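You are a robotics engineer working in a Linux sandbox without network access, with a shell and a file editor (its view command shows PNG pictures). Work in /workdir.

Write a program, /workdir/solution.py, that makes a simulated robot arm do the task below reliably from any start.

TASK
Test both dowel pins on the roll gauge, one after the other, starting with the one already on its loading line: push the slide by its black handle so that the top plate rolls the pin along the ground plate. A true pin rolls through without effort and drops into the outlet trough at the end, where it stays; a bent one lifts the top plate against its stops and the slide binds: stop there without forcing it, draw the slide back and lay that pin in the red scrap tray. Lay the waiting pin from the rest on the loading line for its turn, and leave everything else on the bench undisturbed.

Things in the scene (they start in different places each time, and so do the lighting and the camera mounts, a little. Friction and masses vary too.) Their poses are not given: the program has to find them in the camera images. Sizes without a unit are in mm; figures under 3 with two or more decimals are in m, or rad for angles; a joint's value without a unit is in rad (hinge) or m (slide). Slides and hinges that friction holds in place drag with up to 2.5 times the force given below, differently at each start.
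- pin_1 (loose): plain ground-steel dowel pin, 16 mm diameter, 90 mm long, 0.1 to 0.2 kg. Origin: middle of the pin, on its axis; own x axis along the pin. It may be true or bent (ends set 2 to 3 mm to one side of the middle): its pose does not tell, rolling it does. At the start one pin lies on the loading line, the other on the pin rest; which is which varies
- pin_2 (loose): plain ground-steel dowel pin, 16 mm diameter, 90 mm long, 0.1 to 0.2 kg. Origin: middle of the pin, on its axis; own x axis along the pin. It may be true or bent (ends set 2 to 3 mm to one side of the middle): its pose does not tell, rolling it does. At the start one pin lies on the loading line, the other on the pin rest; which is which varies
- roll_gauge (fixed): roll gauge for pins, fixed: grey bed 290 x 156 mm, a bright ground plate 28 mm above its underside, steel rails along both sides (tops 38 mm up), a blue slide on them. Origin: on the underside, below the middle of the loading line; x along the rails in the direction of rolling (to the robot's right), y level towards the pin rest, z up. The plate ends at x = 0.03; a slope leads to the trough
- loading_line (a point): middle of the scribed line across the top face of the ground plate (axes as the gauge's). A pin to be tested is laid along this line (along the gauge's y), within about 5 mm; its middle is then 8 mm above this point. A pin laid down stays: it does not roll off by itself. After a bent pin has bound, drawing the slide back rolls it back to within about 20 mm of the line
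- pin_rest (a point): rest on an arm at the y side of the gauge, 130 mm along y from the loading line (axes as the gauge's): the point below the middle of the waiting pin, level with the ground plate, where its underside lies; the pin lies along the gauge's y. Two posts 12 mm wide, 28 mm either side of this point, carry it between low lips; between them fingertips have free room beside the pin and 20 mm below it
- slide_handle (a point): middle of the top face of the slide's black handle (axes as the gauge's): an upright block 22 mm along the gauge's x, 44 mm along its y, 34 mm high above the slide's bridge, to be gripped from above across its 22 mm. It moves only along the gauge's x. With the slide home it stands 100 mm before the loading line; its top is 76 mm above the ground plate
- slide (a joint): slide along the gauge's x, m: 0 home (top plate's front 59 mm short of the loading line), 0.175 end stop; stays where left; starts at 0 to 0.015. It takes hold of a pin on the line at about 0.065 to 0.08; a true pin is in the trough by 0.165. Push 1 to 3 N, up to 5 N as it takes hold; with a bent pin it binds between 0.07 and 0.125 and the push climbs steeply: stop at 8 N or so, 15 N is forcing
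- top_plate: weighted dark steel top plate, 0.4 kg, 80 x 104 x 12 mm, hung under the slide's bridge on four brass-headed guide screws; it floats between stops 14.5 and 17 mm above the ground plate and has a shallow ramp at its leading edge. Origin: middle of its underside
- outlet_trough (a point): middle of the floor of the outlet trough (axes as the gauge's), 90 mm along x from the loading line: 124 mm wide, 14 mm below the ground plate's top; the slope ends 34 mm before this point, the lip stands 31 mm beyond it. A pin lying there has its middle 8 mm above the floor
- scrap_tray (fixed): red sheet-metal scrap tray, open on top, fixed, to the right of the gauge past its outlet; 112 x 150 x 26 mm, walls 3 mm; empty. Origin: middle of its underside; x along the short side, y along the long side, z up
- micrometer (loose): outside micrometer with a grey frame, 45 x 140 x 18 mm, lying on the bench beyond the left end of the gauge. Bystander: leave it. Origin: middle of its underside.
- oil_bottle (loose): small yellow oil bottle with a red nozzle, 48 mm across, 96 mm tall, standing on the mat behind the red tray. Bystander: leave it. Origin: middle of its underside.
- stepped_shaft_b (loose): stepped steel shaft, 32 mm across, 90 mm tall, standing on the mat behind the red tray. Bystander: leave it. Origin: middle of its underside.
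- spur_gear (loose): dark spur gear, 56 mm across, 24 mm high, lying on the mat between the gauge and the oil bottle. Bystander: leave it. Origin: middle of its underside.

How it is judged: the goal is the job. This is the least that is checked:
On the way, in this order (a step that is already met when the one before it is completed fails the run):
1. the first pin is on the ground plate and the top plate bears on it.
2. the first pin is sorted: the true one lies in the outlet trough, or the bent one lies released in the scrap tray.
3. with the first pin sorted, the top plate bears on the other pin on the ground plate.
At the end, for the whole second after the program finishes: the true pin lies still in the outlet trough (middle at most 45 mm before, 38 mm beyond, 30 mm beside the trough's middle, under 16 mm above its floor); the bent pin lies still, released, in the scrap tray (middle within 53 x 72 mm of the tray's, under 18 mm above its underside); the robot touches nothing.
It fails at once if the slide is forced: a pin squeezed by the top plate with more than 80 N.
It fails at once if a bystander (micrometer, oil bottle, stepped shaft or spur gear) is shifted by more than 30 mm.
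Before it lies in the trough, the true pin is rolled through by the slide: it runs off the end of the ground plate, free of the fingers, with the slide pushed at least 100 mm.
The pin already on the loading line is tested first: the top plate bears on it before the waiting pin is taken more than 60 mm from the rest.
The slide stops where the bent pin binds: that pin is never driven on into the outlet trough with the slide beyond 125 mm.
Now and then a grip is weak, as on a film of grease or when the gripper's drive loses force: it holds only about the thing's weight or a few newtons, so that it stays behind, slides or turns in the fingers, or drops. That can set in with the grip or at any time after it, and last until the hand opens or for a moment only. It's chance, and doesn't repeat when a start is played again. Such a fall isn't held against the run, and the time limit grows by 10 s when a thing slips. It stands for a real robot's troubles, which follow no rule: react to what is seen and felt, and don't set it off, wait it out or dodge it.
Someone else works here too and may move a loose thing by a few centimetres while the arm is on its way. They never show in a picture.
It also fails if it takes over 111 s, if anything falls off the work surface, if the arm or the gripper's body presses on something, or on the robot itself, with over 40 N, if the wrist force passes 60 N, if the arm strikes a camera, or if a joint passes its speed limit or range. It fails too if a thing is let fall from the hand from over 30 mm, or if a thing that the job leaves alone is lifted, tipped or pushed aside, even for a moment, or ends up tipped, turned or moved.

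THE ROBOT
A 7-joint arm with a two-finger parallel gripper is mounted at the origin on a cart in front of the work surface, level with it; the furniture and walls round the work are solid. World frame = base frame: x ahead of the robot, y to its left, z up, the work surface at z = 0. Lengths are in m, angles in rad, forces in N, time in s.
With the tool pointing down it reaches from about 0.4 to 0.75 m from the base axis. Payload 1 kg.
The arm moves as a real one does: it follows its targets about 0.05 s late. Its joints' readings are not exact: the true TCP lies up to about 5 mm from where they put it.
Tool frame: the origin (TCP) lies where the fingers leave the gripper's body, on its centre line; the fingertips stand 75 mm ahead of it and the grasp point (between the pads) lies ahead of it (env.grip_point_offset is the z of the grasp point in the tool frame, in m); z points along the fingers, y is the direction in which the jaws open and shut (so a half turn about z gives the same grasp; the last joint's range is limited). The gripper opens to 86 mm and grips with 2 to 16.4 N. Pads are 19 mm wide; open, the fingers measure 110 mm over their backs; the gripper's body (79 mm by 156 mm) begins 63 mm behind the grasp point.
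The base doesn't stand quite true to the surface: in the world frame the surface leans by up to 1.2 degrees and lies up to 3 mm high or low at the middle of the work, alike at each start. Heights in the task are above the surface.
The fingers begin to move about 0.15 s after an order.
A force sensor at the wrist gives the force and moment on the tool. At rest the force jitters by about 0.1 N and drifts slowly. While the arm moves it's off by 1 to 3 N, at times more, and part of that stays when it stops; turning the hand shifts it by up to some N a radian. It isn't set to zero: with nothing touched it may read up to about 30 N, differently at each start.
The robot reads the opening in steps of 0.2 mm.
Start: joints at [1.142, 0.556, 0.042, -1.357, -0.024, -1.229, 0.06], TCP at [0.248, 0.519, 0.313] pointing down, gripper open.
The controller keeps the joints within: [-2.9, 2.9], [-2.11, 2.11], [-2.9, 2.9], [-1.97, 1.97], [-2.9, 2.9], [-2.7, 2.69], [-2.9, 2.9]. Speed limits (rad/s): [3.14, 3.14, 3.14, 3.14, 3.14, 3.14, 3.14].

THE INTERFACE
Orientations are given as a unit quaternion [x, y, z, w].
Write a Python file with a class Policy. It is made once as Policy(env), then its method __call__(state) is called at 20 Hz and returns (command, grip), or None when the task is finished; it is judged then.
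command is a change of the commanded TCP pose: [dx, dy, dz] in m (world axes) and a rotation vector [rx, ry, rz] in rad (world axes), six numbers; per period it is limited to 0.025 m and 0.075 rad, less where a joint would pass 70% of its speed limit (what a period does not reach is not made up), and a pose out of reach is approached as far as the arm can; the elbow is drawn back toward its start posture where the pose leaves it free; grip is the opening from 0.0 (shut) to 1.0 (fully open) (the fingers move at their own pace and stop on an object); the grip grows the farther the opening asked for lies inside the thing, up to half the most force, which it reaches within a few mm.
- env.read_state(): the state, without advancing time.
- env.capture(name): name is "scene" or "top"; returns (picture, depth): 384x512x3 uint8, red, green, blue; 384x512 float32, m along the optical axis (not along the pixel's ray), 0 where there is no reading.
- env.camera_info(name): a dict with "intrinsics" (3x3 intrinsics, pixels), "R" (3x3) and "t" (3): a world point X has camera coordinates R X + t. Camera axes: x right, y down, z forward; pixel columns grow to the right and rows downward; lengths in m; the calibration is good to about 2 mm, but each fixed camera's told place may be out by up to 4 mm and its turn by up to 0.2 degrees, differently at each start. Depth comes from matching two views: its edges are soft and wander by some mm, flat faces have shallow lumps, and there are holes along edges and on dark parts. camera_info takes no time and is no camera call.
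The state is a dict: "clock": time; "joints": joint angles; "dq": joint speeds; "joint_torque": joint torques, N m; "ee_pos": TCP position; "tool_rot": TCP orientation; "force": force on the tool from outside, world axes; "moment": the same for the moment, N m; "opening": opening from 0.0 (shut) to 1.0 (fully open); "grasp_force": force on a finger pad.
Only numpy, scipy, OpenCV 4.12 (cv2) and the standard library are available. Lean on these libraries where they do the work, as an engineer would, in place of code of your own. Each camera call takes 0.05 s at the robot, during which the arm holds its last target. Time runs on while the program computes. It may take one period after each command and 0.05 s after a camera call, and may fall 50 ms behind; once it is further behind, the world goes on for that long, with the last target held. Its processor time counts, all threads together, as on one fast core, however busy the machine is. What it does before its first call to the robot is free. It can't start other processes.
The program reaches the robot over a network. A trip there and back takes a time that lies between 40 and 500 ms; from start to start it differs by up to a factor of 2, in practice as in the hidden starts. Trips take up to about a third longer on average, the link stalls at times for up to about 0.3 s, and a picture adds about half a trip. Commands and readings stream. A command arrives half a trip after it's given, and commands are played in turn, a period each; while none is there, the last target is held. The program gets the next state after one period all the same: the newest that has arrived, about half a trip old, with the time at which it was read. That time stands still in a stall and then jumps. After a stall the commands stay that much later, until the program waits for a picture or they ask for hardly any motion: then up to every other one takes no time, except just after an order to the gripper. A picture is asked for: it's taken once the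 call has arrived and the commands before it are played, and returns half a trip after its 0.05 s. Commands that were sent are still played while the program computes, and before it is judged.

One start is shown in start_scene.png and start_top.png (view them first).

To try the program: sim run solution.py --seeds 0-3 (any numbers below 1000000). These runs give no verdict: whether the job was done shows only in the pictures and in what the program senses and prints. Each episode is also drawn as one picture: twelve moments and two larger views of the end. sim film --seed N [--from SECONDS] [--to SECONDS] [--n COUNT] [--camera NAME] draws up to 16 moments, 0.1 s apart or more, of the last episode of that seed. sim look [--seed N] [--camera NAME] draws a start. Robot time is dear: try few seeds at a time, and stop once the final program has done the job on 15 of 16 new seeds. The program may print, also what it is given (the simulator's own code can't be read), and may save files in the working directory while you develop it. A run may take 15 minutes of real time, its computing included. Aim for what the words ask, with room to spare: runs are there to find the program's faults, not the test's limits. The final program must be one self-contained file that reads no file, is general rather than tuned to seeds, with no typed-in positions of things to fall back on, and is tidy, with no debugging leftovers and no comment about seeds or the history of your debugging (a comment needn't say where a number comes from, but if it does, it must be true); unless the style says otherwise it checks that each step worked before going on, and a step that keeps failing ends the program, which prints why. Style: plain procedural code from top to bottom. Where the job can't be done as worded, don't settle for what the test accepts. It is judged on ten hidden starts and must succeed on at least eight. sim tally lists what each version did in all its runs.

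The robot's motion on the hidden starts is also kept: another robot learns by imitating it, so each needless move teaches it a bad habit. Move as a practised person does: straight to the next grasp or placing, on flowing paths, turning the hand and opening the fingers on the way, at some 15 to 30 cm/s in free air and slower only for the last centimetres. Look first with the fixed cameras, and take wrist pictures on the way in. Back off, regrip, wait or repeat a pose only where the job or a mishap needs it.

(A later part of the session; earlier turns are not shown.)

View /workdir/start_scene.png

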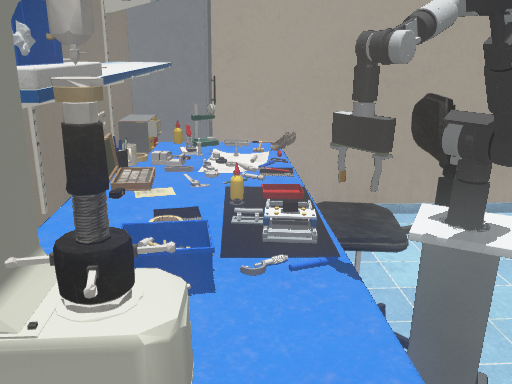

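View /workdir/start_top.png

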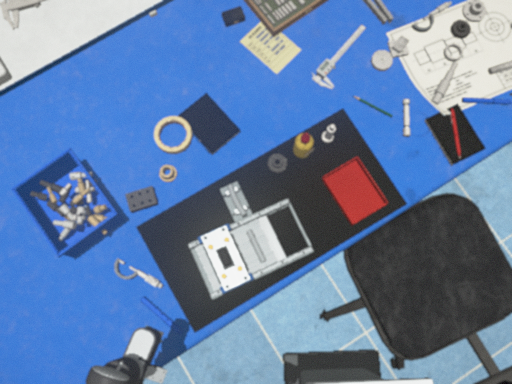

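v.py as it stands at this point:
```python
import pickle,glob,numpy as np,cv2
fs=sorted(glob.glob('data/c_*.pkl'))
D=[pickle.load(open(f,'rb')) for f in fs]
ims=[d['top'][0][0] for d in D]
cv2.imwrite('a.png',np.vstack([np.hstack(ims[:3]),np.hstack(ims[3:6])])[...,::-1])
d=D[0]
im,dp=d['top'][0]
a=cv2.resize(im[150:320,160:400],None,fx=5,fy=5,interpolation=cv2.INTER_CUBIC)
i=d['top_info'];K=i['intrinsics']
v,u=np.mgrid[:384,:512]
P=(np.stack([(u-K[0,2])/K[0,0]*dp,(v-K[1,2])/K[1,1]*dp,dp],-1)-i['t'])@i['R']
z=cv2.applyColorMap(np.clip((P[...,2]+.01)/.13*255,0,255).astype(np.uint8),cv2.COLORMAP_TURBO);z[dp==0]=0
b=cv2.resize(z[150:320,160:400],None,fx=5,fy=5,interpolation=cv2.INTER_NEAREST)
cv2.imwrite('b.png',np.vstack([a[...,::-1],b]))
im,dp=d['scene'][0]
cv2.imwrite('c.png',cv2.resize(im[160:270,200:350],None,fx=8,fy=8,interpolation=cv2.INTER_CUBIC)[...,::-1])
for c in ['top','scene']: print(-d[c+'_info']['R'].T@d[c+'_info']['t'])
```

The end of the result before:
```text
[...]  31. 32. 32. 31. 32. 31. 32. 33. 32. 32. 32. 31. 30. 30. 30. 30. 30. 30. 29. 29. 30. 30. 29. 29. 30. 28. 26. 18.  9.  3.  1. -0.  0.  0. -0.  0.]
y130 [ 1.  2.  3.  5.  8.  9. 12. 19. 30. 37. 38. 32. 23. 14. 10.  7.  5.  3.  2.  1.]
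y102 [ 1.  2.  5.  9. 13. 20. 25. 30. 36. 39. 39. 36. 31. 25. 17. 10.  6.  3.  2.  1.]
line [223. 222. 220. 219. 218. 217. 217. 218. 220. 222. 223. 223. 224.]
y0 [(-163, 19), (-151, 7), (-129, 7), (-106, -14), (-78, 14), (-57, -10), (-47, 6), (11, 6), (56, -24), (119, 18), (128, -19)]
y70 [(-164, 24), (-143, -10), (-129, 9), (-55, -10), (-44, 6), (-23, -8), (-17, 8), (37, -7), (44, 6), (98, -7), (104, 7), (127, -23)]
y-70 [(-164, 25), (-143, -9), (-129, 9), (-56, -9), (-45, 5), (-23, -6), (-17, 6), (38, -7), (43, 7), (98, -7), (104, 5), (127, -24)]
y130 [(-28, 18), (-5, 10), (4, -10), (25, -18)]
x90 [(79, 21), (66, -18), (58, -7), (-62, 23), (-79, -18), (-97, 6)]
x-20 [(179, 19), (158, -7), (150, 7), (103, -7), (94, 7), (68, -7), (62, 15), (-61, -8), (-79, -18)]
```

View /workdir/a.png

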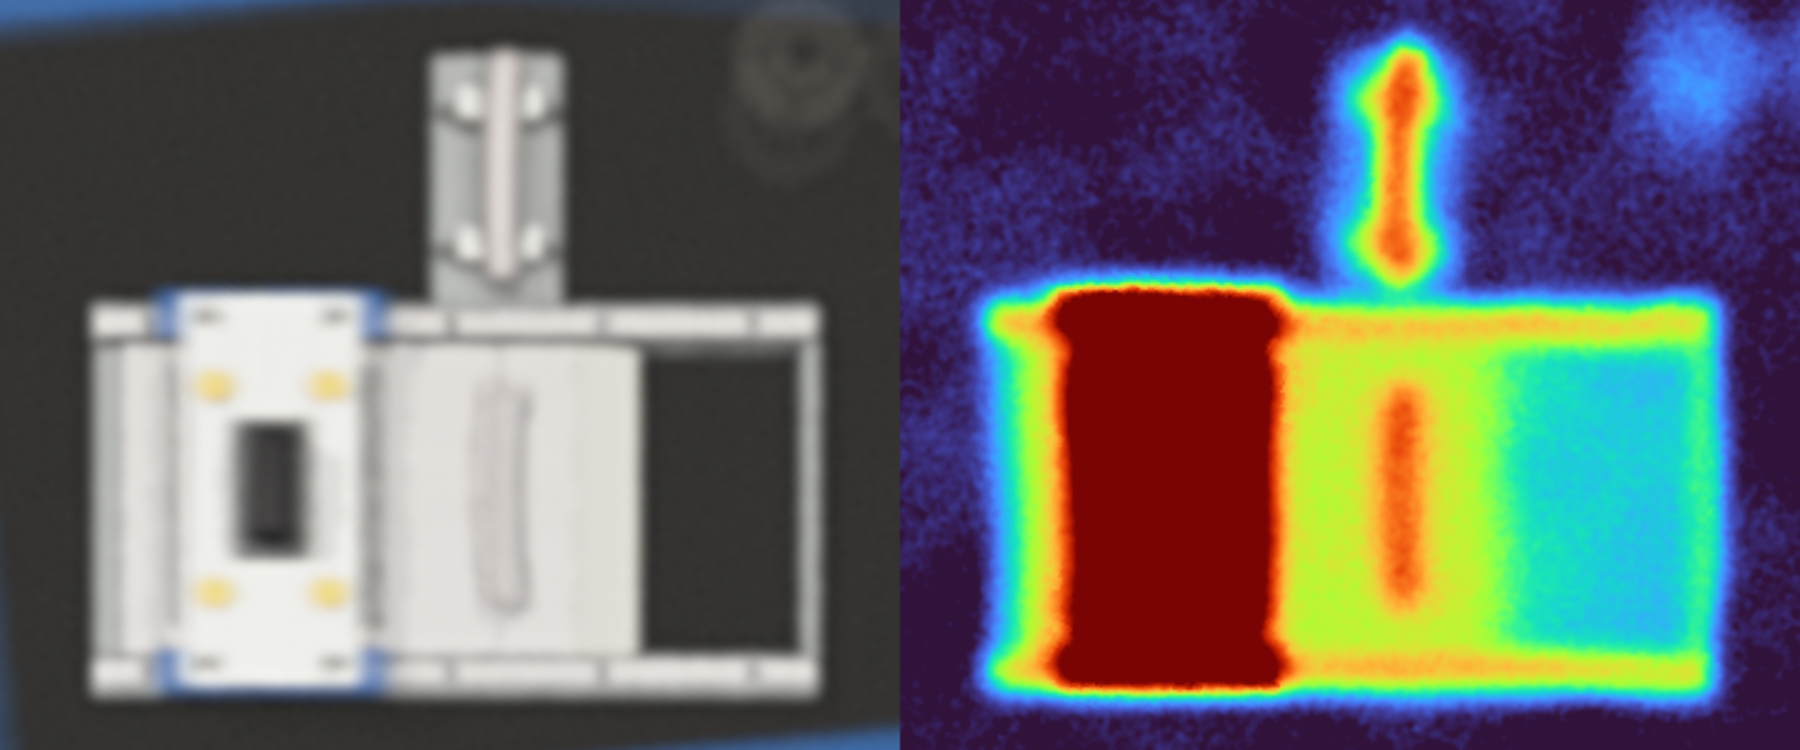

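```bash
cd /workdir; cat > solution.py <<'E'
"""Test two dowel pins on the roll gauge and sort them.

Positions are in the gauge's frame (x along the rails, y towards the pin rest, z up) unless
called "world", in m. The hand's position is the point between its fingertips. A flat pose is
(x, y, yaw); at yaw 0 a pin lies along y and the jaws shut along x.
The steps are generators that yield one (command, grip) a period; do_job() is the whole job.
"""
from itertools import combinations, product
from types import SimpleNamespace

import cv2
import numpy as np
from scipy import ndimage
from scipy.spatial import ConvexHull
from scipy.spatial.distance import pdist
from scipy.spatial.transform import Rotation

# The robot
PERIOD = 0.05
START_TCP = np.array([0.248, 0.519, 0.313])     # commanded at the start; the arm sags below it
FINGER_LENGTH = 0.075
FULL_OPENING = 0.086
PAD_IN_TOOL = np.array([0.0, 0.044, 0.062])     # the open pad that faces the scene camera
TOOL_DOWN = Rotation.from_matrix([[0, 1, 0], [1, 0, 0], [0, 0, -1]])

# The things
PIN_RADIUS = 0.008
PLATE_Z = 0.028
RAIL_Z = 0.038
BED_MIDDLE_X = -0.018
HANDLE_HOME_X = -0.100
SCREW_Z = 0.072
SCREWS = np.array([[x, y, SCREW_Z] for x in (-0.022, 0.022) for y in (-0.040, 0.040)])
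LINE = np.array([0.0, 0.0, 0.0])
REST = np.array([0.0, 0.130, 0.0])
TROUGH = np.array([0.090, 0.0, 0.0])
TRAY_FLOOR_Z = 0.003

# How the job is done
TRAVEL_SPEED = 0.25
LIFT_SPEED = 0.15
LANDING_SPEED = 0.03
SLIDE_SPEED = 0.12
TEST_SPEED = 0.035
CLEARANCE = 0.015           # over obstacles while travelling
HANDLE_OPENING = 0.048
HANDLE_GRIP_Z = 0.084
TIP_RISE = 0.003            # fingertips above the underside of a gripped pin
CONTACT_FORCE = 6.0
BIND_FORCE = 7.0
PUSH_LEAD = 0.012           # the arm gives about 0.7 N per mm that its target is ahead of it
SLIDE_THROUGH = 0.165
TRIES = 4

# The grid on which the work area is mapped
CELL = 0.002
GRID = np.stack(np.meshgrid(np.arange(-0.22, 0.44, CELL), np.arange(-0.16, 0.30, CELL)), axis=-1)
DEPTH_BLUR = 0.0045 / CELL


class GiveUp(Exception):
    """A step keeps failing."""


# ---------------------------------------------------------------- geometry

def turned(xy, yaw):
    x, y = np.moveaxis(np.asarray(xy, float), -1, 0)
    return np.stack([x * np.cos(yaw) - y * np.sin(yaw), x * np.sin(yaw) + y * np.cos(yaw)], axis=-1)


def patch(xs, ys):
    return np.stack(np.meshgrid(xs, ys), axis=-1)


def box_points(half_x, half_y):
    """Points that cover a rectangle, at most 4 mm apart."""
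    return patch(*(np.linspace(-h, h, int(h / 0.002) + 2) for h in (half_x, half_y))).reshape(-1, 2)


def at_height(xy, z):
    return np.insert(xy, 2, z, axis=-1)


def sample(image, pixels):
    """Values of a one-channel image at (column, row) positions."""
    return ndimage.map_coordinates(image, [pixels[..., 1], pixels[..., 0]], order=1, mode="nearest")


def height_at(heights, xy):
    return sample(heights, (xy - GRID[0, 0]) / CELL)


def taut_over(profile):
    """Heights of a string pulled taut over evenly spaced heights."""
    n = len(profile)
    corners = np.sort(ConvexHull([*enumerate(profile), (0, -1), (n - 1, -1)]).vertices)[:-2]
    return np.interp(np.arange(n), corners, profile[corners])


def pin_shape(xy, pin):
    """Height of a pin's top above its underside at these points, 0 beside it."""
    across, along = np.moveaxis(np.abs(turned(xy - pin[:2], -pin[2])), -1, 0)
    top = PIN_RADIUS + np.sqrt(np.clip(PIN_RADIUS ** 2 - across ** 2, 0, None))
    return np.where((across < PIN_RADIUS) & (along < 0.045), top, 0.0)


def underside_z(heights, pin):
    """Height of the underside of a pin's middle, from what it lies on."""
    axis = pin[:2] + turned(patch(0.0, np.linspace(-0.04, 0.04, 41))[:, 0], pin[2])
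    return taut_over(height_at(heights, axis))[20]


def height_map(bench, pins=()):
    """Model of the work area on GRID: gauge, slide, tray, clutter and the given pins."""
    x, y = GRID[..., 0], GRID[..., 1]
    bed = (abs(x - BED_MIDDLE_X) < 0.145) & (abs(y) < 0.079)
    posts = abs(abs(y - REST[1]) - 0.028) < 0.0065
    from_handle = abs(x - HANDLE_HOME_X - bench.slide)
    beyond_tray = (abs(turned(GRID - bench.tray[:2], -bench.tray[2])) - [0.056, 0.075]).max(axis=-1)
    heights = bench.clutter.copy()
    for where, z in [
            (bed, np.interp(x, [-0.152, -0.150, 0.030, 0.056], [0.014, PLATE_Z, PLATE_Z, 0.014])),
            (bed & (x > 0.121), 0.026),                                 # lip of the trough
            (bed & (abs(y) > 0.063), RAIL_Z),
            ((abs(x) < 0.027) & (abs(y - 0.128) < 0.051), 0.010),       # arm of the rest
            (posts & (abs(x) < 0.017), np.where(abs(x) < 0.009, PLATE_Z, 0.033)),
            ((from_handle < 0.042) & (abs(y) < 0.079), SCREW_Z),        # slide
            ((from_handle < 0.011) & (abs(y) < 0.023), 0.104),          # handle
            (beyond_tray < 0, np.where(beyond_tray < -0.003, TRAY_FLOOR_Z, 0.026))]:
        heights = np.where(where, z, heights)
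    for pin in pins:
        shape = pin_shape(GRID, pin)
        heights = np.maximum(heights, (shape > 0) * (shape + underside_z(heights, pin)))
    return heights


def on_line(pin):
    return bool(np.all(abs(pin - LINE) < [0.007, 0.011, 0.12]))


def in_trough(pin):
    return bool(np.all(abs(pin - TROUGH)[:2] < [0.042, 0.030]))


def in_tray(bench, pin):
    return bool(np.all(abs(turned((pin - bench.tray)[:2], -bench.tray[2])) < [0.050, 0.069])
                and underside_z(height_map(bench), pin) < 0.008)


# ---------------------------------------------------------------- seeing

def take_picture(env, name):
    """A picture with its camera's calibration against the world."""
    rgb, depth = env.capture(name)
    info = env.camera_info(name)
    return SimpleNamespace(rgb=rgb.astype(np.float32), depth=depth,
                           K=info["intrinsics"], R=info["R"], t=info["t"])


def in_frame(view, origin, axes):
    """The same picture, calibrated against another frame."""
    return SimpleNamespace(**{**vars(view), "R": view.R @ axes, "t": view.R @ origin + view.t})


def project(view, points):
    scaled = (points @ view.R.T + view.t) @ view.K.T
    return scaled[..., :2] / scaled[..., 2:]


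def rays(view, pixels):
    """The camera's place, and the step along each pixel's ray for 1 m of depth."""
    return -view.t @ view.R, at_height(pixels, 1.0) @ (np.linalg.inv(view.K).T @ view.R)


def on_level(view, pixels, z):
    eye, ray = rays(view, pixels)
    return eye + ray * (z - eye[2]) / ray[..., 2:]


def point_cloud(view):
    """A point for each pixel; small holes are filled and the rest lie at the camera."""
    depth = np.where(view.depth > 0, view.depth, cv2.medianBlur(view.depth, 5))
    eye, ray = rays(view, patch(*(np.arange(float(n)) for n in depth.shape[::-1])))
    return eye + ray * depth[..., None]


def brass(view):
    """How much each pixel looks like a small yellow spot, whatever the light's tint."""
    yellow = np.log((view.rgb[..., :2].min(axis=-1) + 15) / (view.rgb[..., 2] + 15))
    spots = cv2.morphologyEx(np.maximum(yellow, -0.1), cv2.MORPH_TOPHAT, np.ones((9, 9), np.uint8))
    return cv2.GaussianBlur(spots, (0, 0), 1.2)


def find_surface(cloud):
    """World origin and axes of a frame that lies in the work surface."""
    points = cloud[::4, ::4].reshape(-1, 3)
    terms = at_height(points[:, :2], 1.0)
    plane = np.zeros(3)
    for band in (0.03, 0.015, 0.010, 0.008, 0.008):
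        near = abs(points[:, 2] - terms @ plane) < band
        plane = np.linalg.lstsq(terms[near], points[near, 2], rcond=None)[0]
    return np.array([0, 0, plane[2]]), Rotation.from_rotvec([plane[1], -plane[0], 0]).as_matrix()


def find_screws(view):
    """Flat pose of the rectangle of the slide's four brass screws, or None."""
    spots = brass(view)
    peaks = (spots == cv2.dilate(spots, np.ones((7, 7), np.uint8))) & (spots > 0.15)
    rows, columns = np.nonzero(peaks & (abs(point_cloud(view)[..., 2] - SCREW_Z) < 0.02))
    pixels = np.c_[columns, rows][np.argsort(-spots[rows, columns])[:12]]
    around = pixels[:, None] + patch(np.arange(-3.0, 4), np.arange(-3.0, 4)).reshape(-1, 2)
    weights = sample(spots, around)[..., None] ** 2
    places = on_level(view, (around * weights).sum(axis=1) / weights.sum(axis=1), SCREW_Z)[:, :2]
    for four in map(np.array, combinations(places, 4)):
        if abs(np.sort(pdist(four)) - np.sort(pdist(SCREWS))).max() < 0.004:
            x_axis = np.linalg.svd(four - four.mean(axis=0))[2][1]
            x_axis *= -np.sign(x_axis[1])       # the gauge rolls to the robot's right
            return np.r_[four.mean(axis=0), np.arctan2(x_axis[1], x_axis[0])]
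    return None


def find_gauge(view, handle):
    """Flat pose of the gauge from the outer edges of its rails, given the handle's."""
    grey = view.rgb.min(axis=-1)
    shifts = np.arange(-0.014, 0.014, 0.00025)

    def middle(strip, direction, half_width):
        """How far along direction from this strip the middle between two edges lies."""
        sides = []
        for edge in (-half_width, half_width):
            xy = handle[:2] + turned(strip + np.outer(shifts + edge, direction)[:, None], handle[2])
            sides.append(sample(grey, project(view, at_height(xy, RAIL_Z))).mean(axis=1))
        return shifts[ndimage.gaussian_filter1d(sides[0] - sides[1], 6, order=1).argmax()]

    guess = BED_MIDDLE_X - HANDLE_HOME_X - 0.0075
    rails = patch(guess, [-0.074, -0.071, -0.068, 0.068, 0.071, 0.074])[:, 0]
    line_x = guess + middle(rails, [1, 0], 0.145) - BED_MIDDLE_X
    stretches = [np.linspace(-0.160, -0.148, 7), np.linspace(0.060, 0.120, 30)]
    sideways = [middle(patch(line_x + xs, 0.0)[0], [0, 1], 0.078) for xs in stretches]
    skew = np.polyfit([xs.mean() for xs in stretches], sideways, 1)[0]
    return np.r_[handle[:2] + turned([line_x, 0], handle[2] + skew), handle[2] + skew]


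def find_tray(view):
    """Flat pose of the red tray, or None."""
    red = view.rgb[..., 0] - 1.6 * view.rgb[..., 1:].max(axis=-1)
    mask = sample(red, project(view, at_height(GRID, 0.02))) > 10
    for outline in cv2.findContours(np.uint8(mask), cv2.RETR_EXTERNAL, cv2.CHAIN_APPROX_NONE)[0]:
        centre, sides, angle = cv2.minAreaRect(outline)
        if np.allclose(np.sort(sides) * CELL, [0.112, 0.150], atol=0.015):
            yaw = (angle + (90 if sides[0] < sides[1] else 0)) % 180 - 90
            return np.r_[GRID[0, 0] + np.array(centre) * CELL, np.radians(yaw)]
    return None


def find_clutter(view, bench):
    """Heights on GRID of whatever stands on the bench apart from the gauge and the tray."""
    points = cv2.medianBlur(np.float32(point_cloud(view)), 5).reshape(-1, 3)
    cells = np.round((points[:, :2] - GRID[0, 0]) / CELL).astype(int)[:, ::-1]
    keep = (abs(points[:, 2] - 0.08) < 0.072) & ((cells >= 0) & (cells < GRID.shape[:2])).all(axis=1)
    clutter = np.zeros(GRID.shape[:2])
    np.maximum.at(clutter, tuple(cells[keep].T), points[keep, 2])
    return ndimage.grey_closing(clutter, 3) * (ndimage.maximum_filter(height_map(bench), 15) == 0)


def find_arm_offset(view, pad, screws):
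    """What to add to a place seen from the top to get the arm's reading there, or None.

    The scene camera looks along the rails and sees both a finger pad and the screws, so its own
    errors drop out. This gives y and z; x is found when the handle is first gripped.
    """
    corner = np.round(project(view, pad)).astype(int) - [10, 14]
    window = view.rgb[corner[1]:corner[1] + 29, corner[0]:corner[0] + 21]
    orange = np.log((window[..., 0] + 15) / (window[..., 2] + 15))
    blobs, _ = ndimage.label(orange > np.percentile(orange, [50, 99]).mean())
    blob = blobs == np.bincount(blobs[blobs > 0]).argmax()
    pad_pixel = corner + ndimage.center_of_mass(blob)[::-1]

    shifts = patch(np.arange(-7, 7, 0.1), np.arange(-7, 7, 0.1)).reshape(-1, 1, 2)
    fit = sample(brass(view), project(view, screws) + shifts)
    best = fit.sum(axis=1).argmax()
    if not 35 < blob.sum() < 95 or fit[best].min() < 0.1:
        return None

    def seen_off(point, pixel):
        eye, ray = rays(view, pixel)
        return eye + ray * (point[0] - eye[0]) / ray[0] - point

    middle = screws.mean(axis=0)
    return seen_off(middle, project(view, middle) + shifts[best, 0]) - seen_off(pad, pad_pixel)


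def find_slide(view, low, high):
    """The slide's travel from those screws that the arm doesn't hide, or None."""
    travels = np.arange(low, high, 0.00025)
    screws = SCREWS + np.outer(travels + HANDLE_HOME_X, [1, 0, 0])[:, None]
    fit = (sample(brass(view), project(view, screws)) ** 2).sum(axis=1)
    return travels[fit.argmax()] if fit.max() > 0.3 ** 2 else None


def find_pin(view, bench, near, reach, others=()):
    """Flat pose of the pin within reach of a place, leaving out the other pins given, or None."""
    area = ndimage.find_objects(np.uint8(abs(GRID - near[:2]).max(axis=-1) < reach + 0.06))[0]
    xy = GRID[area]
    level = PLATE_Z + PIN_RADIUS

    # Coarsely: the best match of a pin's ridge to what stands proud of the model.
    heights = height_map(bench, others)
    pixels = project(view, at_height(xy, level))
    seen = cv2.remap(np.float32(point_cloud(view)), np.float32(pixels), None, cv2.INTER_LINEAR)
    rise = seen[..., 2] - height_at(ndimage.gaussian_filter(heights, DEPTH_BLUR), seen[..., :2])
    visible = np.float32(~ndimage.maximum_filter(abs(seen[..., 2] - 0.02) > 0.043, 9))
    rise = np.float32(np.clip(rise, -0.003, 0.013)) * visible
    within = np.linalg.norm(xy - near[:2], axis=-1) < reach
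    window = patch(np.arange(-27, 28), np.arange(-27, 28)) * CELL
    best, pin = 0.3, None
    for yaw in np.radians(np.arange(-90, 90, 7.5)):
        ridge = cv2.GaussianBlur(np.float32(pin_shape(window, [0, 0, yaw])), (0, 0), DEPTH_BLUR)
        fit = 2 * cv2.filter2D(rise, -1, ridge) - cv2.filter2D(visible, -1, ridge ** 2)
        fit *= within / (ridge ** 2).sum()
        if fit.max() > best:
            best, pin = fit.max(), np.r_[xy.reshape(-1, 2)[fit.argmax()], yaw]
    if pin is None:
        return None

    # Finely: a bright band between its two darker flanks.
    grey = np.log(view.rgb.mean(axis=-1) + 15)
    across = np.arange(-0.012, 0.0121, 0.0005)
    strip = patch(across, np.linspace(-0.038, 0.038, 30))
    options = []
    for yaw in pin[2] + np.radians(np.arange(-8, 8.1, 1)):
        shade = sample(grey, project(view, at_height(pin[:2] + turned(strip, yaw), level)))
        slope = np.tanh(ndimage.gaussian_filter1d(shade, 2, order=1) / 0.02).mean(axis=0)
        band = slope[:-24] - slope[24:]
        options.append((band.max(), across[12 + band.argmax()], yaw))
    _, shift, yaw = max(options)
    pixel = project(view, at_height(pin[:2] + turned([shift, 0], yaw), level))
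    place = on_level(view, pixel, underside_z(heights, pin) + PIN_RADIUS)
    return np.r_[place[:2], yaw]


def survey(env):
    """Find the gauge, slide, tray, clutter and pins from the start pose; None if one isn't seen."""
    side, top = take_picture(env, "scene"), take_picture(env, "top")
    origin, axes = find_surface(point_cloud(top))
    handle = find_screws(in_frame(top, origin, axes))
    if handle is None:
        return None
    gauge = find_gauge(in_frame(top, origin, axes), handle)
    origin = origin + axes @ at_height(gauge[:2], 0.0)
    axes = axes @ Rotation.from_euler("z", gauge[2]).as_matrix()
    side, top = in_frame(side, origin, axes), in_frame(top, origin, axes)
    slide = -HANDLE_HOME_X - np.linalg.norm((gauge - handle)[:2])

    state = env.read_state()
    pad = state["ee_pos"] + Rotation.from_quat(state["tool_rot"]).apply(PAD_IN_TOOL)
    offset = find_arm_offset(side, (pad - origin) @ axes, SCREWS + [HANDLE_HOME_X + slide, 0, 0])
    bench = SimpleNamespace(origin=origin, axes=axes, slide=slide, tray=find_tray(top),
                            offset=offset, x_known=False, clutter=np.zeros(GRID.shape[:2]))
    if offset is None or bench.tray is None:
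        return None
    bench.clutter = find_clutter(top, bench)
    bench.pins = [find_pin(top, bench, place, 0.05) for place in (LINE, REST)]
    return None if any(pin is None for pin in bench.pins) else bench


def look(arm, bench):
    view = in_frame(take_picture(arm.env, "top"), bench.origin, bench.axes)
    arm.state = arm.env.read_state()
    return view


def update_pin(view, bench, index):
    """Find one pin again, near its last place if it is there; False if it isn't seen."""
    pins = bench.pins
    other = find_pin(view, bench, pins[1 - index], 0.04)
    if other is not None:
        pins[1 - index] = other
    for reach in (0.04, 0.6):
        pin = find_pin(view, bench, pins[index], reach, [pins[1 - index]])
        if pin is not None:
            pins[index] = pin
            return True
    return False


# ---------------------------------------------------------------- moving

def hand_from_tcp(bench, tcp):
    return (tcp - bench.origin) @ bench.axes - bench.offset - [0, 0, FINGER_LENGTH]


def felt_force(arm, bench):
    return arm.state["force"] @ bench.axes


def felt_opening(arm):
    return arm.state["opening"] * FULL_OPENING


def step_to(arm, bench, hand, yaw):
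    """The order that takes the commanded pose to this one."""
    tcp = bench.origin + bench.axes @ (hand + bench.offset + [0, 0, FINGER_LENGTH])
    rotation = Rotation.from_matrix(bench.axes) * Rotation.from_euler("z", yaw) * TOOL_DOWN
    command = np.r_[tcp - arm.tcp, (rotation * arm.rotation.inv()).as_rotvec()]
    arm.tcp, arm.rotation, arm.yaw = tcp, rotation, yaw
    return command, arm.opening / FULL_OPENING


def set_fingers(arm, opening, seconds):
    arm.opening = opening
    for _ in range(round(seconds / PERIOD)):
        yield np.zeros(6), opening / FULL_OPENING


def timed_path(poses, speeds):
    """A pose (x, y, z, yaw) for each period along a polyline, with corners and ends smoothed."""
    legs = np.diff(poses, axis=0)
    durations = np.maximum(np.linalg.norm(legs[:, :3], axis=1) / speeds, abs(legs[:, 3]) / 1.1)
    times = np.r_[0, np.cumsum(durations + 1e-9)]
    ticks = np.arange(-3 * PERIOD, times[-1] + 4 * PERIOD, PERIOD)
    path = np.stack([np.interp(ticks, times, column) for column in np.transpose(poses)], axis=1)
    return ndimage.convolve1d(path, np.hanning(9) / np.hanning(9).sum(), axis=0, mode="nearest")[1:]


def plan_route(arm, bench, goal, pins, carrying, landing):
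    """A low arc to a pose (x, y, z, yaw), clear of the model; the last `landing` m are slow."""
    start = np.r_[hand_from_tcp(bench, arm.tcp), arm.yaw]
    heights = ndimage.maximum_filter(height_map(bench, pins), 9)
    arc = np.linspace(start, goal, 30)
    low_part = box_points(0.020, 0.055) if carrying else box_points(arm.opening / 2 + 0.012, 0.010)
    for points, above_tips in ((low_part, -TIP_RISE * carrying), (box_points(0.078, 0.045), 0.070)):
        under = height_at(heights, arc[:, None, :2] + turned(points, arc[:, 3:])).max(axis=1)
        arc[:, 2] = np.maximum(arc[:, 2], under - above_tips + CLEARANCE)
    arc[-1, 2] = max(arc[-1, 2], goal[2] + landing)
    arc[:, 2] = taut_over(arc[:, 2])
    return timed_path([start, *arc, goal + [0, 0, landing, 0], goal],
                      [LIFT_SPEED, *[TRAVEL_SPEED] * (len(arc) - 1), 0.10, LANDING_SPEED])


def travel(arm, bench, goal, carried=None, landing=0.0):
    """Take the hand to a pose; returns "arrived", "blocked", or "lost" if the carried pin is gone."""
    pins = [pin for index, pin in enumerate(bench.pins) if index != carried]
    path = plan_route(arm, bench, np.array(goal), pins, carried is not None, landing)
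    upward = []
    for pose, stride in zip(path, np.gradient(path, axis=0)):
        yield step_to(arm, bench, pose[:3], pose[3])
        upward.append(felt_force(arm, bench)[2])
        if stride[2] < 0 and upward[-1] - np.median(upward) > CONTACT_FORCE:
            relief = np.clip(hand_from_tcp(bench, arm.state["ee_pos"])[2] - pose[2], 0, 0.02)
            yield step_to(arm, bench, pose[:3] + [0, 0, relief + 0.001], pose[3])
            return "blocked"
        if carried is not None and felt_opening(arm) < 0.010:
            for share in (0.8, 1.4, 1.8, 2.0):
                coasting = pose + share * stride
                yield step_to(arm, bench, coasting[:3], coasting[3])
            return "lost"
    return "arrived"


# ---------------------------------------------------------------- handling the pins

def plan_grasp(bench, index):
    """The hand pose and opening that get deepest round a pin, as near its middle as may be."""
    pin = bench.pins[index]
    heights = height_map(bench, [bench.pins[1 - index]])
    wanted_z = underside_z(heights, pin) + TIP_RISE
    options = np.array(list(product((0.046, 0.036, 0.026), np.arange(-0.012, 0.0121, 0.002),
                                    np.arange(-0.032, 0.0321, 0.004))))
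    opening, across, along = options.T
    middles = pin[:2] + turned(options[:, 1:], pin[2])
    z = np.full(len(options), wanted_z)
    for side in (-1, 1):
        for reach, points, above_tips in ((opening / 2 + 0.003, box_points(0.004, 0.015), -0.002),
                                          (opening / 2 + 0.010, box_points(0.004, 0.012), 0.015),
                                          (np.full_like(z, 0.062), box_points(0.016, 0.028), 0.072)):
            part = middles + np.outer(side * reach, turned([1, 0], pin[2]))
            under = height_at(heights, part[:, None] + turned(points, pin[2])).max(axis=1)
            z = np.maximum(z, under - above_tips)
    play = opening / 2 - PIN_RADIUS - abs(across)
    best = np.argmin(5 * (z - wanted_z) + 0.5 * abs(along) - play + (play < 0.001))
    return np.r_[middles[best], z[best], pin[2]], opening[best], along[best], z[best] - wanted_z


def search_pin(arm, bench, index):
    """After a mishap: take the arm out of the top camera's way and find the pin again."""
    arm.opening = HANDLE_OPENING
    for x, y in ((HANDLE_HOME_X - 0.02, 0.0), bench.tray[:2], (HANDLE_HOME_X - 0.15, -0.05)):
        yield from travel(arm, bench, [x, y, 0.125, 0.0])
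        if update_pin(look(arm, bench), bench, index):
            return
    raise GiveUp("a pin is lost from sight")


def carry_pin(arm, bench, index, place, floor_z):
    """One try at picking a pin up and laying it down at a flat pose; True if it went as planned."""
    grasp, arm.opening, along, shallow = plan_grasp(bench, index)
    yield from travel(arm, bench, grasp, landing=0.014)
    if hand_from_tcp(bench, arm.tcp)[2] > grasp[2] + 0.006:
        return False
    yield from set_fingers(arm, 0.0, 0.4)
    x, y = place[:2] + turned([0, along], place[2])
    goal = [x, y, floor_z + TIP_RISE + shallow + 0.0005, place[2]]
    outcome = yield from travel(arm, bench, goal, carried=index, landing=0.008)
    if outcome == "lost":
        return False
    bench.pins[index] = place.copy()
    yield from set_fingers(arm, HANDLE_OPENING, 0.3)
    return hand_from_tcp(bench, arm.tcp)[2] < goal[2] + 0.006


def move_pin(arm, bench, index, place, floor_z, is_there):
    """Lay a pin at a place, picking it up again if it is missed or slips."""
    for _ in range(TRIES):
        if (yield from carry_pin(arm, bench, index, place, floor_z)):
            return
        print(f"pin {index + 1} was missed, slipped or met something: looking for it")
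        yield from search_pin(arm, bench, index)
        if is_there(bench.pins[index]):
            return
    raise GiveUp(f"pin {index + 1} could not be picked up and laid down")


# ---------------------------------------------------------------- working the slide

def felt_slide(arm, bench):
    return hand_from_tcp(bench, arm.state["ee_pos"])[0] - HANDLE_HOME_X


def grip_handle(arm, bench):
    """Take hold of the handle; returns the picture taken as the fingers shut."""
    for _ in range(TRIES):
        arm.opening = HANDLE_OPENING
        goal = [HANDLE_HOME_X + bench.slide, 0.0, HANDLE_GRIP_Z, 0.0]
        if (yield from travel(arm, bench, goal, landing=0.003)) == "arrived":
            arm.free_force = felt_force(arm, bench)
            yield from set_fingers(arm, 0.0, 0.45)
            view = look(arm, bench)
            if abs(felt_opening(arm) - 0.022) < 0.003:
                seen = find_slide(view, bench.slide - 0.015, bench.slide + 0.015)
                if seen is not None and not bench.x_known:
                    bench.offset[0] += felt_slide(arm, bench) - seen
                    bench.x_known = True
                bench.slide = felt_slide(arm, bench)
                return view
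        print("the handle was missed: looking for it")
        yield from set_fingers(arm, HANDLE_OPENING, 0.3)
        yield from travel(arm, bench, [goal[0] - 0.06, 0.0, 0.125, 0.0])
        seen = find_slide(look(arm, bench), -0.005, 0.18)
        bench.slide = bench.slide if seen is None else seen
    raise GiveUp("the slide's handle could not be gripped")


def push_slide(arm, bench):
    """Push the gripped slide over the pin; returns "through", "bound" or "slipped".

    Where a pin can bind, the target leads the last reading by little enough that the arm's own
    give limits the push, however late the readings come.
    """
    hand = hand_from_tcp(bench, arm.tcp)
    speed, drags = 0.0, []
    for _ in range(round(20 / PERIOD)):
        target, bench.slide = hand[0] - HANDLE_HOME_X, felt_slide(arm, bench)
        push = (arm.free_force - felt_force(arm, bench))[0]
        if felt_opening(arm) > 0.028:
            bench.slide -= (felt_opening(arm) - 0.022) / 2
            return "slipped"
        if bench.slide > SLIDE_THROUGH:
            return "through"
        if 0.025 < bench.slide < 0.058:
            drags.append(push)
        limit = np.clip(np.median(drags or [0.0]) + 5.0, BIND_FORCE, 11.0)
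        if push > (limit if bench.slide > 0.058 else 12.0):
            return "bound"
        if target < 0.050 or bench.slide > 0.128:
            wanted = min(SLIDE_SPEED, np.sqrt(0.6 * max(SLIDE_THROUGH + 0.006 - target, 0)))
        else:
            wanted = np.clip((PUSH_LEAD + bench.slide - target) / 0.1, 0.005, TEST_SPEED)
        speed += np.clip(wanted - speed, -0.04, 0.025)
        hand[0] += speed * PERIOD
        yield step_to(arm, bench, hand, 0.0)
    raise GiveUp("the slide neither ran through nor bound")


def draw_slide_home(arm, bench):
    """Draw the gripped slide home and let go; returns the picture taken as the fingers open."""
    for _ in range(TRIES):
        start = np.r_[hand_from_tcp(bench, arm.tcp), 0.0]
        speed = LIFT_SPEED if bench.slide > SLIDE_THROUGH else 0.08     # gently with a pin under it
        for pose in timed_path([start, np.r_[HANDLE_HOME_X - 0.001, start[1:]]], speed):
            yield step_to(arm, bench, pose[:3], 0.0)
        yield from set_fingers(arm, HANDLE_OPENING, 0.1)
        view = look(arm, bench)
        seen = find_slide(view, -0.005, 0.18)
        bench.slide = felt_slide(arm, bench) if seen is None else seen
        if bench.slide < 0.010:
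            return view
        print("the slide stayed behind: gripping it again")
        yield from grip_handle(arm, bench)
    raise GiveUp("the slide could not be drawn home")


def roll_pin(arm, bench, index):
    """Roll the pin on the line; True if it ran through, False if it bound. Keeps the handle."""
    for _ in range(TRIES):
        view = yield from grip_handle(arm, bench)
        if bench.slide < 0.03:
            seen = update_pin(view, bench, index)
            if not (seen and on_line(bench.pins[index])):
                print(f"pin {index + 1} is not on the loading line")
                yield from draw_slide_home(arm, bench)
                if not seen:
                    yield from search_pin(arm, bench, index)
                if not on_line(bench.pins[index]):
                    yield from move_pin(arm, bench, index, LINE, PLATE_Z, on_line)
                continue
        outcome = yield from push_slide(arm, bench)
        if outcome == "through" or (outcome == "bound" and 0.058 < bench.slide < 0.14):
            return outcome == "through"
        if outcome == "slipped":
            print("the grip on the handle gave way: gripping it again")
            yield from set_fingers(arm, HANDLE_OPENING, 0.3)
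        else:
            print("the slide stuck where no pin binds: starting the test again")
            yield from draw_slide_home(arm, bench)
    raise GiveUp(f"pin {index + 1} could not be rolled")


# ---------------------------------------------------------------- the job

def do_job(arm):
    for _ in range(TRIES):
        bench = survey(arm.env)
        if bench is not None:
            break
    else:
        raise GiveUp("the gauge, the tray, a pin or the finger pad is not seen")
    tool_x = Rotation.from_quat(arm.state["tool_rot"]).apply([1, 0, 0])
    heading = np.arctan2(-tool_x[0], tool_x[1])
    arm.rotation = Rotation.from_euler("z", heading) * TOOL_DOWN
    arm.yaw = heading - np.arctan2(bench.axes[1, 0], bench.axes[0, 0])

    for index in (0, 1):
        last = index == 1
        if last:
            yield from move_pin(arm, bench, index, LINE, PLATE_Z, on_line)
        is_true = yield from roll_pin(arm, bench, index)
        print(f"pin {index + 1} is", "true: it rolled through" if is_true else "bent: the slide bound")
        if is_true and last:
            yield from set_fingers(arm, HANDLE_OPENING, 0.3)
            break

        view = yield from draw_slide_home(arm, bench)
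        if is_true:
            bench.pins[index] = TROUGH.copy()
        if not update_pin(view, bench, index):
            yield from search_pin(arm, bench, index)
        if is_true and not in_trough(bench.pins[index]):
            raise GiveUp(f"pin {index + 1} rolled through but is not in the trough")
        if not is_true:
            yield from move_pin(arm, bench, index, bench.tray, TRAY_FLOOR_Z,
                                lambda pin: in_tray(bench, pin))
        if not last and not update_pin(view if is_true else look(arm, bench), bench, 1):
            yield from search_pin(arm, bench, 1)

    hand = np.r_[hand_from_tcp(bench, arm.tcp), arm.yaw]
    for pose in timed_path([hand, hand + [0, 0, 0.05, 0]], LIFT_SPEED):
        yield step_to(arm, bench, pose[:3], pose[3])


class Policy:
    def __init__(self, env):
        self.arm = SimpleNamespace(env=env, state=None, tcp=START_TCP, rotation=None, yaw=None,
                                   opening=FULL_OPENING, free_force=None)
        self.job = do_job(self.arm)

    def __call__(self, state):
        self.arm.state = state
        try:
            return next(self.job, None)
        except GiveUp as reason:
            print("stopped:", reason)
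            return None
E
cat > off.py <<'E'
import pickle,glob,time,numpy as np,cv2
import solution as S
cv2.setNumThreads(1)
np.set_printoptions(precision=1,suppress=True,linewidth=200)
class Env:
    def __init__(s,d,k): s.d=d;s.k=k
    def capture(s,n): return s.d[n][s.k]
    def camera_info(s,n): return s.d[n+'_info']
    def read_state(s): return dict(ee_pos=np.array([.2469,.5196,.3071]),tool_rot=[ 0.8457,0.5336,-0.0052,0.0018])
for f in sorted(glob.glob('data/c_*.pkl')):
    d=pickle.load(open(f,'rb'))
    for k in range(3):
        t=time.process_time();b=S.survey(Env(d,k));t=time.process_time()-t
        print('%.2f'%t,b.origin*1e3,'%.2f %.1f'%(np.degrees(np.arctan2(b.axes[1,0],b.axes[0,0])),b.slide*1e3),b.offset*1e3,b.tray*1e3,b.pins[0]*1e3,b.pins[1]*1e3)
E
OMP_NUM_THREADS=1 python3 off.py
```

```text
0.25 [518.  250.5  -3.3] -67.72 11.0 [-0.  -1.   2.5] [291.5  15.7 110.7] [-1.  -4.  34.9] [ -0.5 132.    0. ]
0.23 [518.1 250.4  -3.1] -67.67 11.0 [-0.  -1.3  2.7] [291.4  15.5 110.7] [-1.5  0.  17.5] [  0.  134.  -17.5]
0.23 [517.9 250.4  -3.1] -67.71 11.0 [ 0.  -0.7  2.5] [291.4  15.9 113.8] [-1.  -2.  34.9] [ -0.5 132.    0. ]
0.24 [533.5 226.4  -2.3] -58.43 8.7 [-0.  -3.7  0.8] [ 258.4  -14.  -205.4] [  1.    4.  -17.5] [  1.  138.  -17.5]
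0.24 [533.3 226.6  -2.4] -58.42 9.0 [-0.  -3.8  1. ] [ 258.6  -14.1 -204. ] [  1.5   4.1 -34.9] [  1.5 136.  -17.5]
0.24 [533.4 226.4  -2.4] -58.46 8.7 [ 0.  -3.7  1.2] [ 258.6  -13.8 -205.4] [  1.5   6.1 -52.4] [  1.  132.  -17.5]
0.23 [478.  301.9  -0.4] -66.07 10.2 [0.  3.6 3. ] [370.3  28.5 266.3] [ 0.  -0.1 17.5] [ -0.  134.   17.5]
0.23 [478.1 301.8  -0.6] -66.06 10.0 [0.  3.6 3. ] [370.3  28.3 272.1] [ -1.9   1.2 139.6] [  0.  132.  -17.5]
0.23 [478.  302.   -0.4] -66.03 10.2 [0.  3.6 3. ] [370.4  28.  266.3] [8. 2. 0.] [  0.5 132.  -17.5]
0.24 [489.6 284.7  -7.3] -62.78 5.7 [-0.   1.6 10.9] [321.1   3.  -68.9] [  0.5  -4.  -17.5] [  1. 136.   0.]
0.23 [489.5 284.6  -7.1] -62.81 5.7 [ 0.   1.5 10.4] [321.4   3.4 -66.6] [  0.5   2.  -17.5] [  0.5 142.  -17.5]
0.24 [489.7 284.5  -7. ] -62.75 5.5 [-0.   1.5 10.4] [320.6   3.1 -70.1] [  0.5  -4.  -17.5] [  0.5 138.  -17.5]
0.24 [504.8 246.1  -1.1] -66.14 14.2 [0.  5.6 2.5] [276.3  45.9 256.2] [4. 0. 0.] [  0.5 133.9 -34.9]
0.24 [504.7 246.3  -1.1] -66.14 14.5 [0.  5.7 2.4] [276.4  46.  255.2] [8. 2. 0.] [  0.5 132.  -17.5]
0.24 [504.8 246.1  -1.3] -66.14 14.3 [-0.   5.8  2.6] [276.3  46.  256.2] [4. 4. 0.] [  0.5 133.8 -34.9]
0.24 [474.3 309.4  -2.6] -67.82 7.2 [-0.   1.1  6. ] [375.6  21.4  26.3] [-1.5  6.  17.5] [  0.  136.   -8.7]
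0.23 [474.4 309.5  -2.7] -67.77 7.2 [-0.   1.1  5.7] [375.5  20.5  21.3] [  -9.9    4.8 -139.6] [  0.  134.  -17.5]
0.23 [474.3 309.4  -2.4] -67.83 7.2 [-0.   1.4  5.4] [374.9  21.6  27.8] [-8.   3.9 17.5] [   0.4  141.3 -122.2]
```

```bash
cd /workdir; cat > off2.py <<'E'
exec(open('off.py').read().split('for f in')[0])
np.set_printoptions(precision=0)
u=np.arange(-14,15)*.001
for f in sorted(glob.glob('data/c_*.pkl')):
    d=pickle.load(open(f,'rb'));e=Env(d,0);b=S.survey(e);v=S.in_frame(S.take_picture(e,'top'),b.origin,b.axes)
    g=np.log(v.rgb.mean(-1)+15)
    for y in (0,.13):
        p=S.sample(g,S.project(v,S.at_height(S.patch(u,y+np.linspace(-.015,.015,15)),.036))).mean(0);print(((p-p[14])*100).astype(int))
import cProfile;cProfile.run('S.survey(e)',sort='cumtime')
E
OMP_NUM_THREADS=1 python3 off2.py | head -40
```

```text
[  3   1   0  -1  -1   0   1   4   7   9  10  10   8   5   0  -7 -15 -23 -31 -37 -39 -37 -32 -23 -15  -8  -2   1   3]
[-26 -27 -27 -28 -27 -25 -22 -18 -13  -7  -3   0   1   1   0  -3  -7 -14 -21 -30 -39 -48 -58 -66 -72 -76 -78 -78 -77]
[  0   0  -1  -1  -3  -5  -8 -10 -11 -11  -9  -6  -3  -1   0   0   0  -2  -6 -10 -14 -16 -16 -14 -11  -7  -4  -2  -1]
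[-16 -16 -16 -17 -18 -19 -20 -19 -18 -16 -12  -8  -5  -1   0   0   0  -1  -3  -8 -13 -20 -26 -31 -34 -33 -31 -27 -23]
[ 11  11  11  11  10   9   8   5   1  -2  -6  -7  -6  -3   0   3   4   4   3   0  -4  -7 -10 -10  -7  -3   2   6   8]
[-12 -13 -14 -15 -17 -18 -19 -19 -17 -14 -10  -6  -3   0   0   0  -2  -6 -11 -16 -20 -23 -24 -23 -20 -18 -15 -13 -12]
[  5   3   0  -5 -11 -17 -22 -24 -23 -20 -14  -9  -5  -2   0   1   1   0  -1  -3  -4  -4  -3  -1   0   2   3   4   5]
[-52 -57 -59 -58 -54 -46 -38 -30 -22 -15  -9  -5  -2   0   0   0  -1  -3  -5  -8 -11 -14 -16 -17 -17 -17 -17 -16 -16]
[10 10 10 10 10 10  9  7  4  0 -3 -6 -6 -3  0  3  5  7  7  6  4  1 -2 -4 -5 -3  0  3  6]
[ -5  -6  -8 -11 -14 -17 -19 -18 -15 -11  -7  -3  -1   0   0   0  -2  -5 -10 -14 -17 -18 -17 -15 -12 -10  -7  -6  -5]
[ 5  0 -4 -5 -3  0  4  8 10 10  9  7  4  1  0  0  3  6 10 13 15 16 16 17 17 17 17 17 17]
[-23 -27 -32 -38 -42 -43 -40 -34 -26 -18 -11  -5  -2   0   0   0  -3  -6 -11 -16 -21 -25 -28 -28 -28 -26 -24 -22 -20]
         67544 function calls in 0.301 seconds

   Ordered by: cumulative time

   ncalls  tottime  percall  cumtime  percall filename:lineno(function)
        1    0.000    0.000    0.301    0.301 {built-in method builtins.exec}
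        1    0.000    0.000    0.300    0.300 <string>:1(<module>)
        1    0.001    0.001    0.300    0.300 solution.py:343(survey)
        2    0.005    0.003    0.176    0.088 solution.py:302(find_pin)
       96    0.104    0.001    0.104    0.001 {filter2D}
      612    0.057    0.000    0.057    0.000 {method 'reduce' of 'numpy.ufunc' objects}
        1    0.002    0.002    0.044    0.044 solution.py:206(find_screws)
        5    0.012    0.002    0.039    0.008 solution.py:181(point_cloud)
        1    0.006    0.006    0.029    0.029 solution.py:257(find_clutter)
        6    0.000    0.000    0.024    0.004 _methods.py:45(_amin)
        4    0.000    0.000    0.024    0.006 {method 'min' of 'numpy.ndarray' objects}
      442    0.000    0.000    0.023    0.000 {method 'max' of 'numpy.ndarray' objects}
      444    0.000    0.000    0.023    0.000 _methods.py:41(_amax)
      670    0.001    0.000    0.021    0.000 distance.py:1993(pdist)
        2    0.001    0.000    0.018    0.009 solution.py:188(brass)
      670    0.003    0.000    0.018    0.000 _lazy.py:57(lazy_apply)
        3    0.006    0.002    0.018    0.006 solution.py:114(height_map)
       10    0.007    0.001    0.016    0.002 solution.py:171(rays)
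        1    0.000    0.000    0.014    0.014 solution.py:245(find_tray)
        1    0.001    0.001    0.014    0.014 solution.py:267(find_arm_offset)
        1    0.000    0.000    0.011    0.011 solution.py:223(find_gauge)
       57    0.000    0.000    0.010    0.000 solution.py:81(at_height)
       57    0.009    0.000    0.010    0.000 _function_base_impl.py:5473(insert)
Traceback (most recent call last):
  File "/workdir/off2.py", line 9, in <module>
    import cProfile;cProfile.run('S.survey(e)',sort='cumtime')
                    ~~~~~~~~~~~~^^^^^^^^^^^^^^^^^^^^^^^^^^^^^^
BrokenPipeError: [Errno 32] Broken pipe
```

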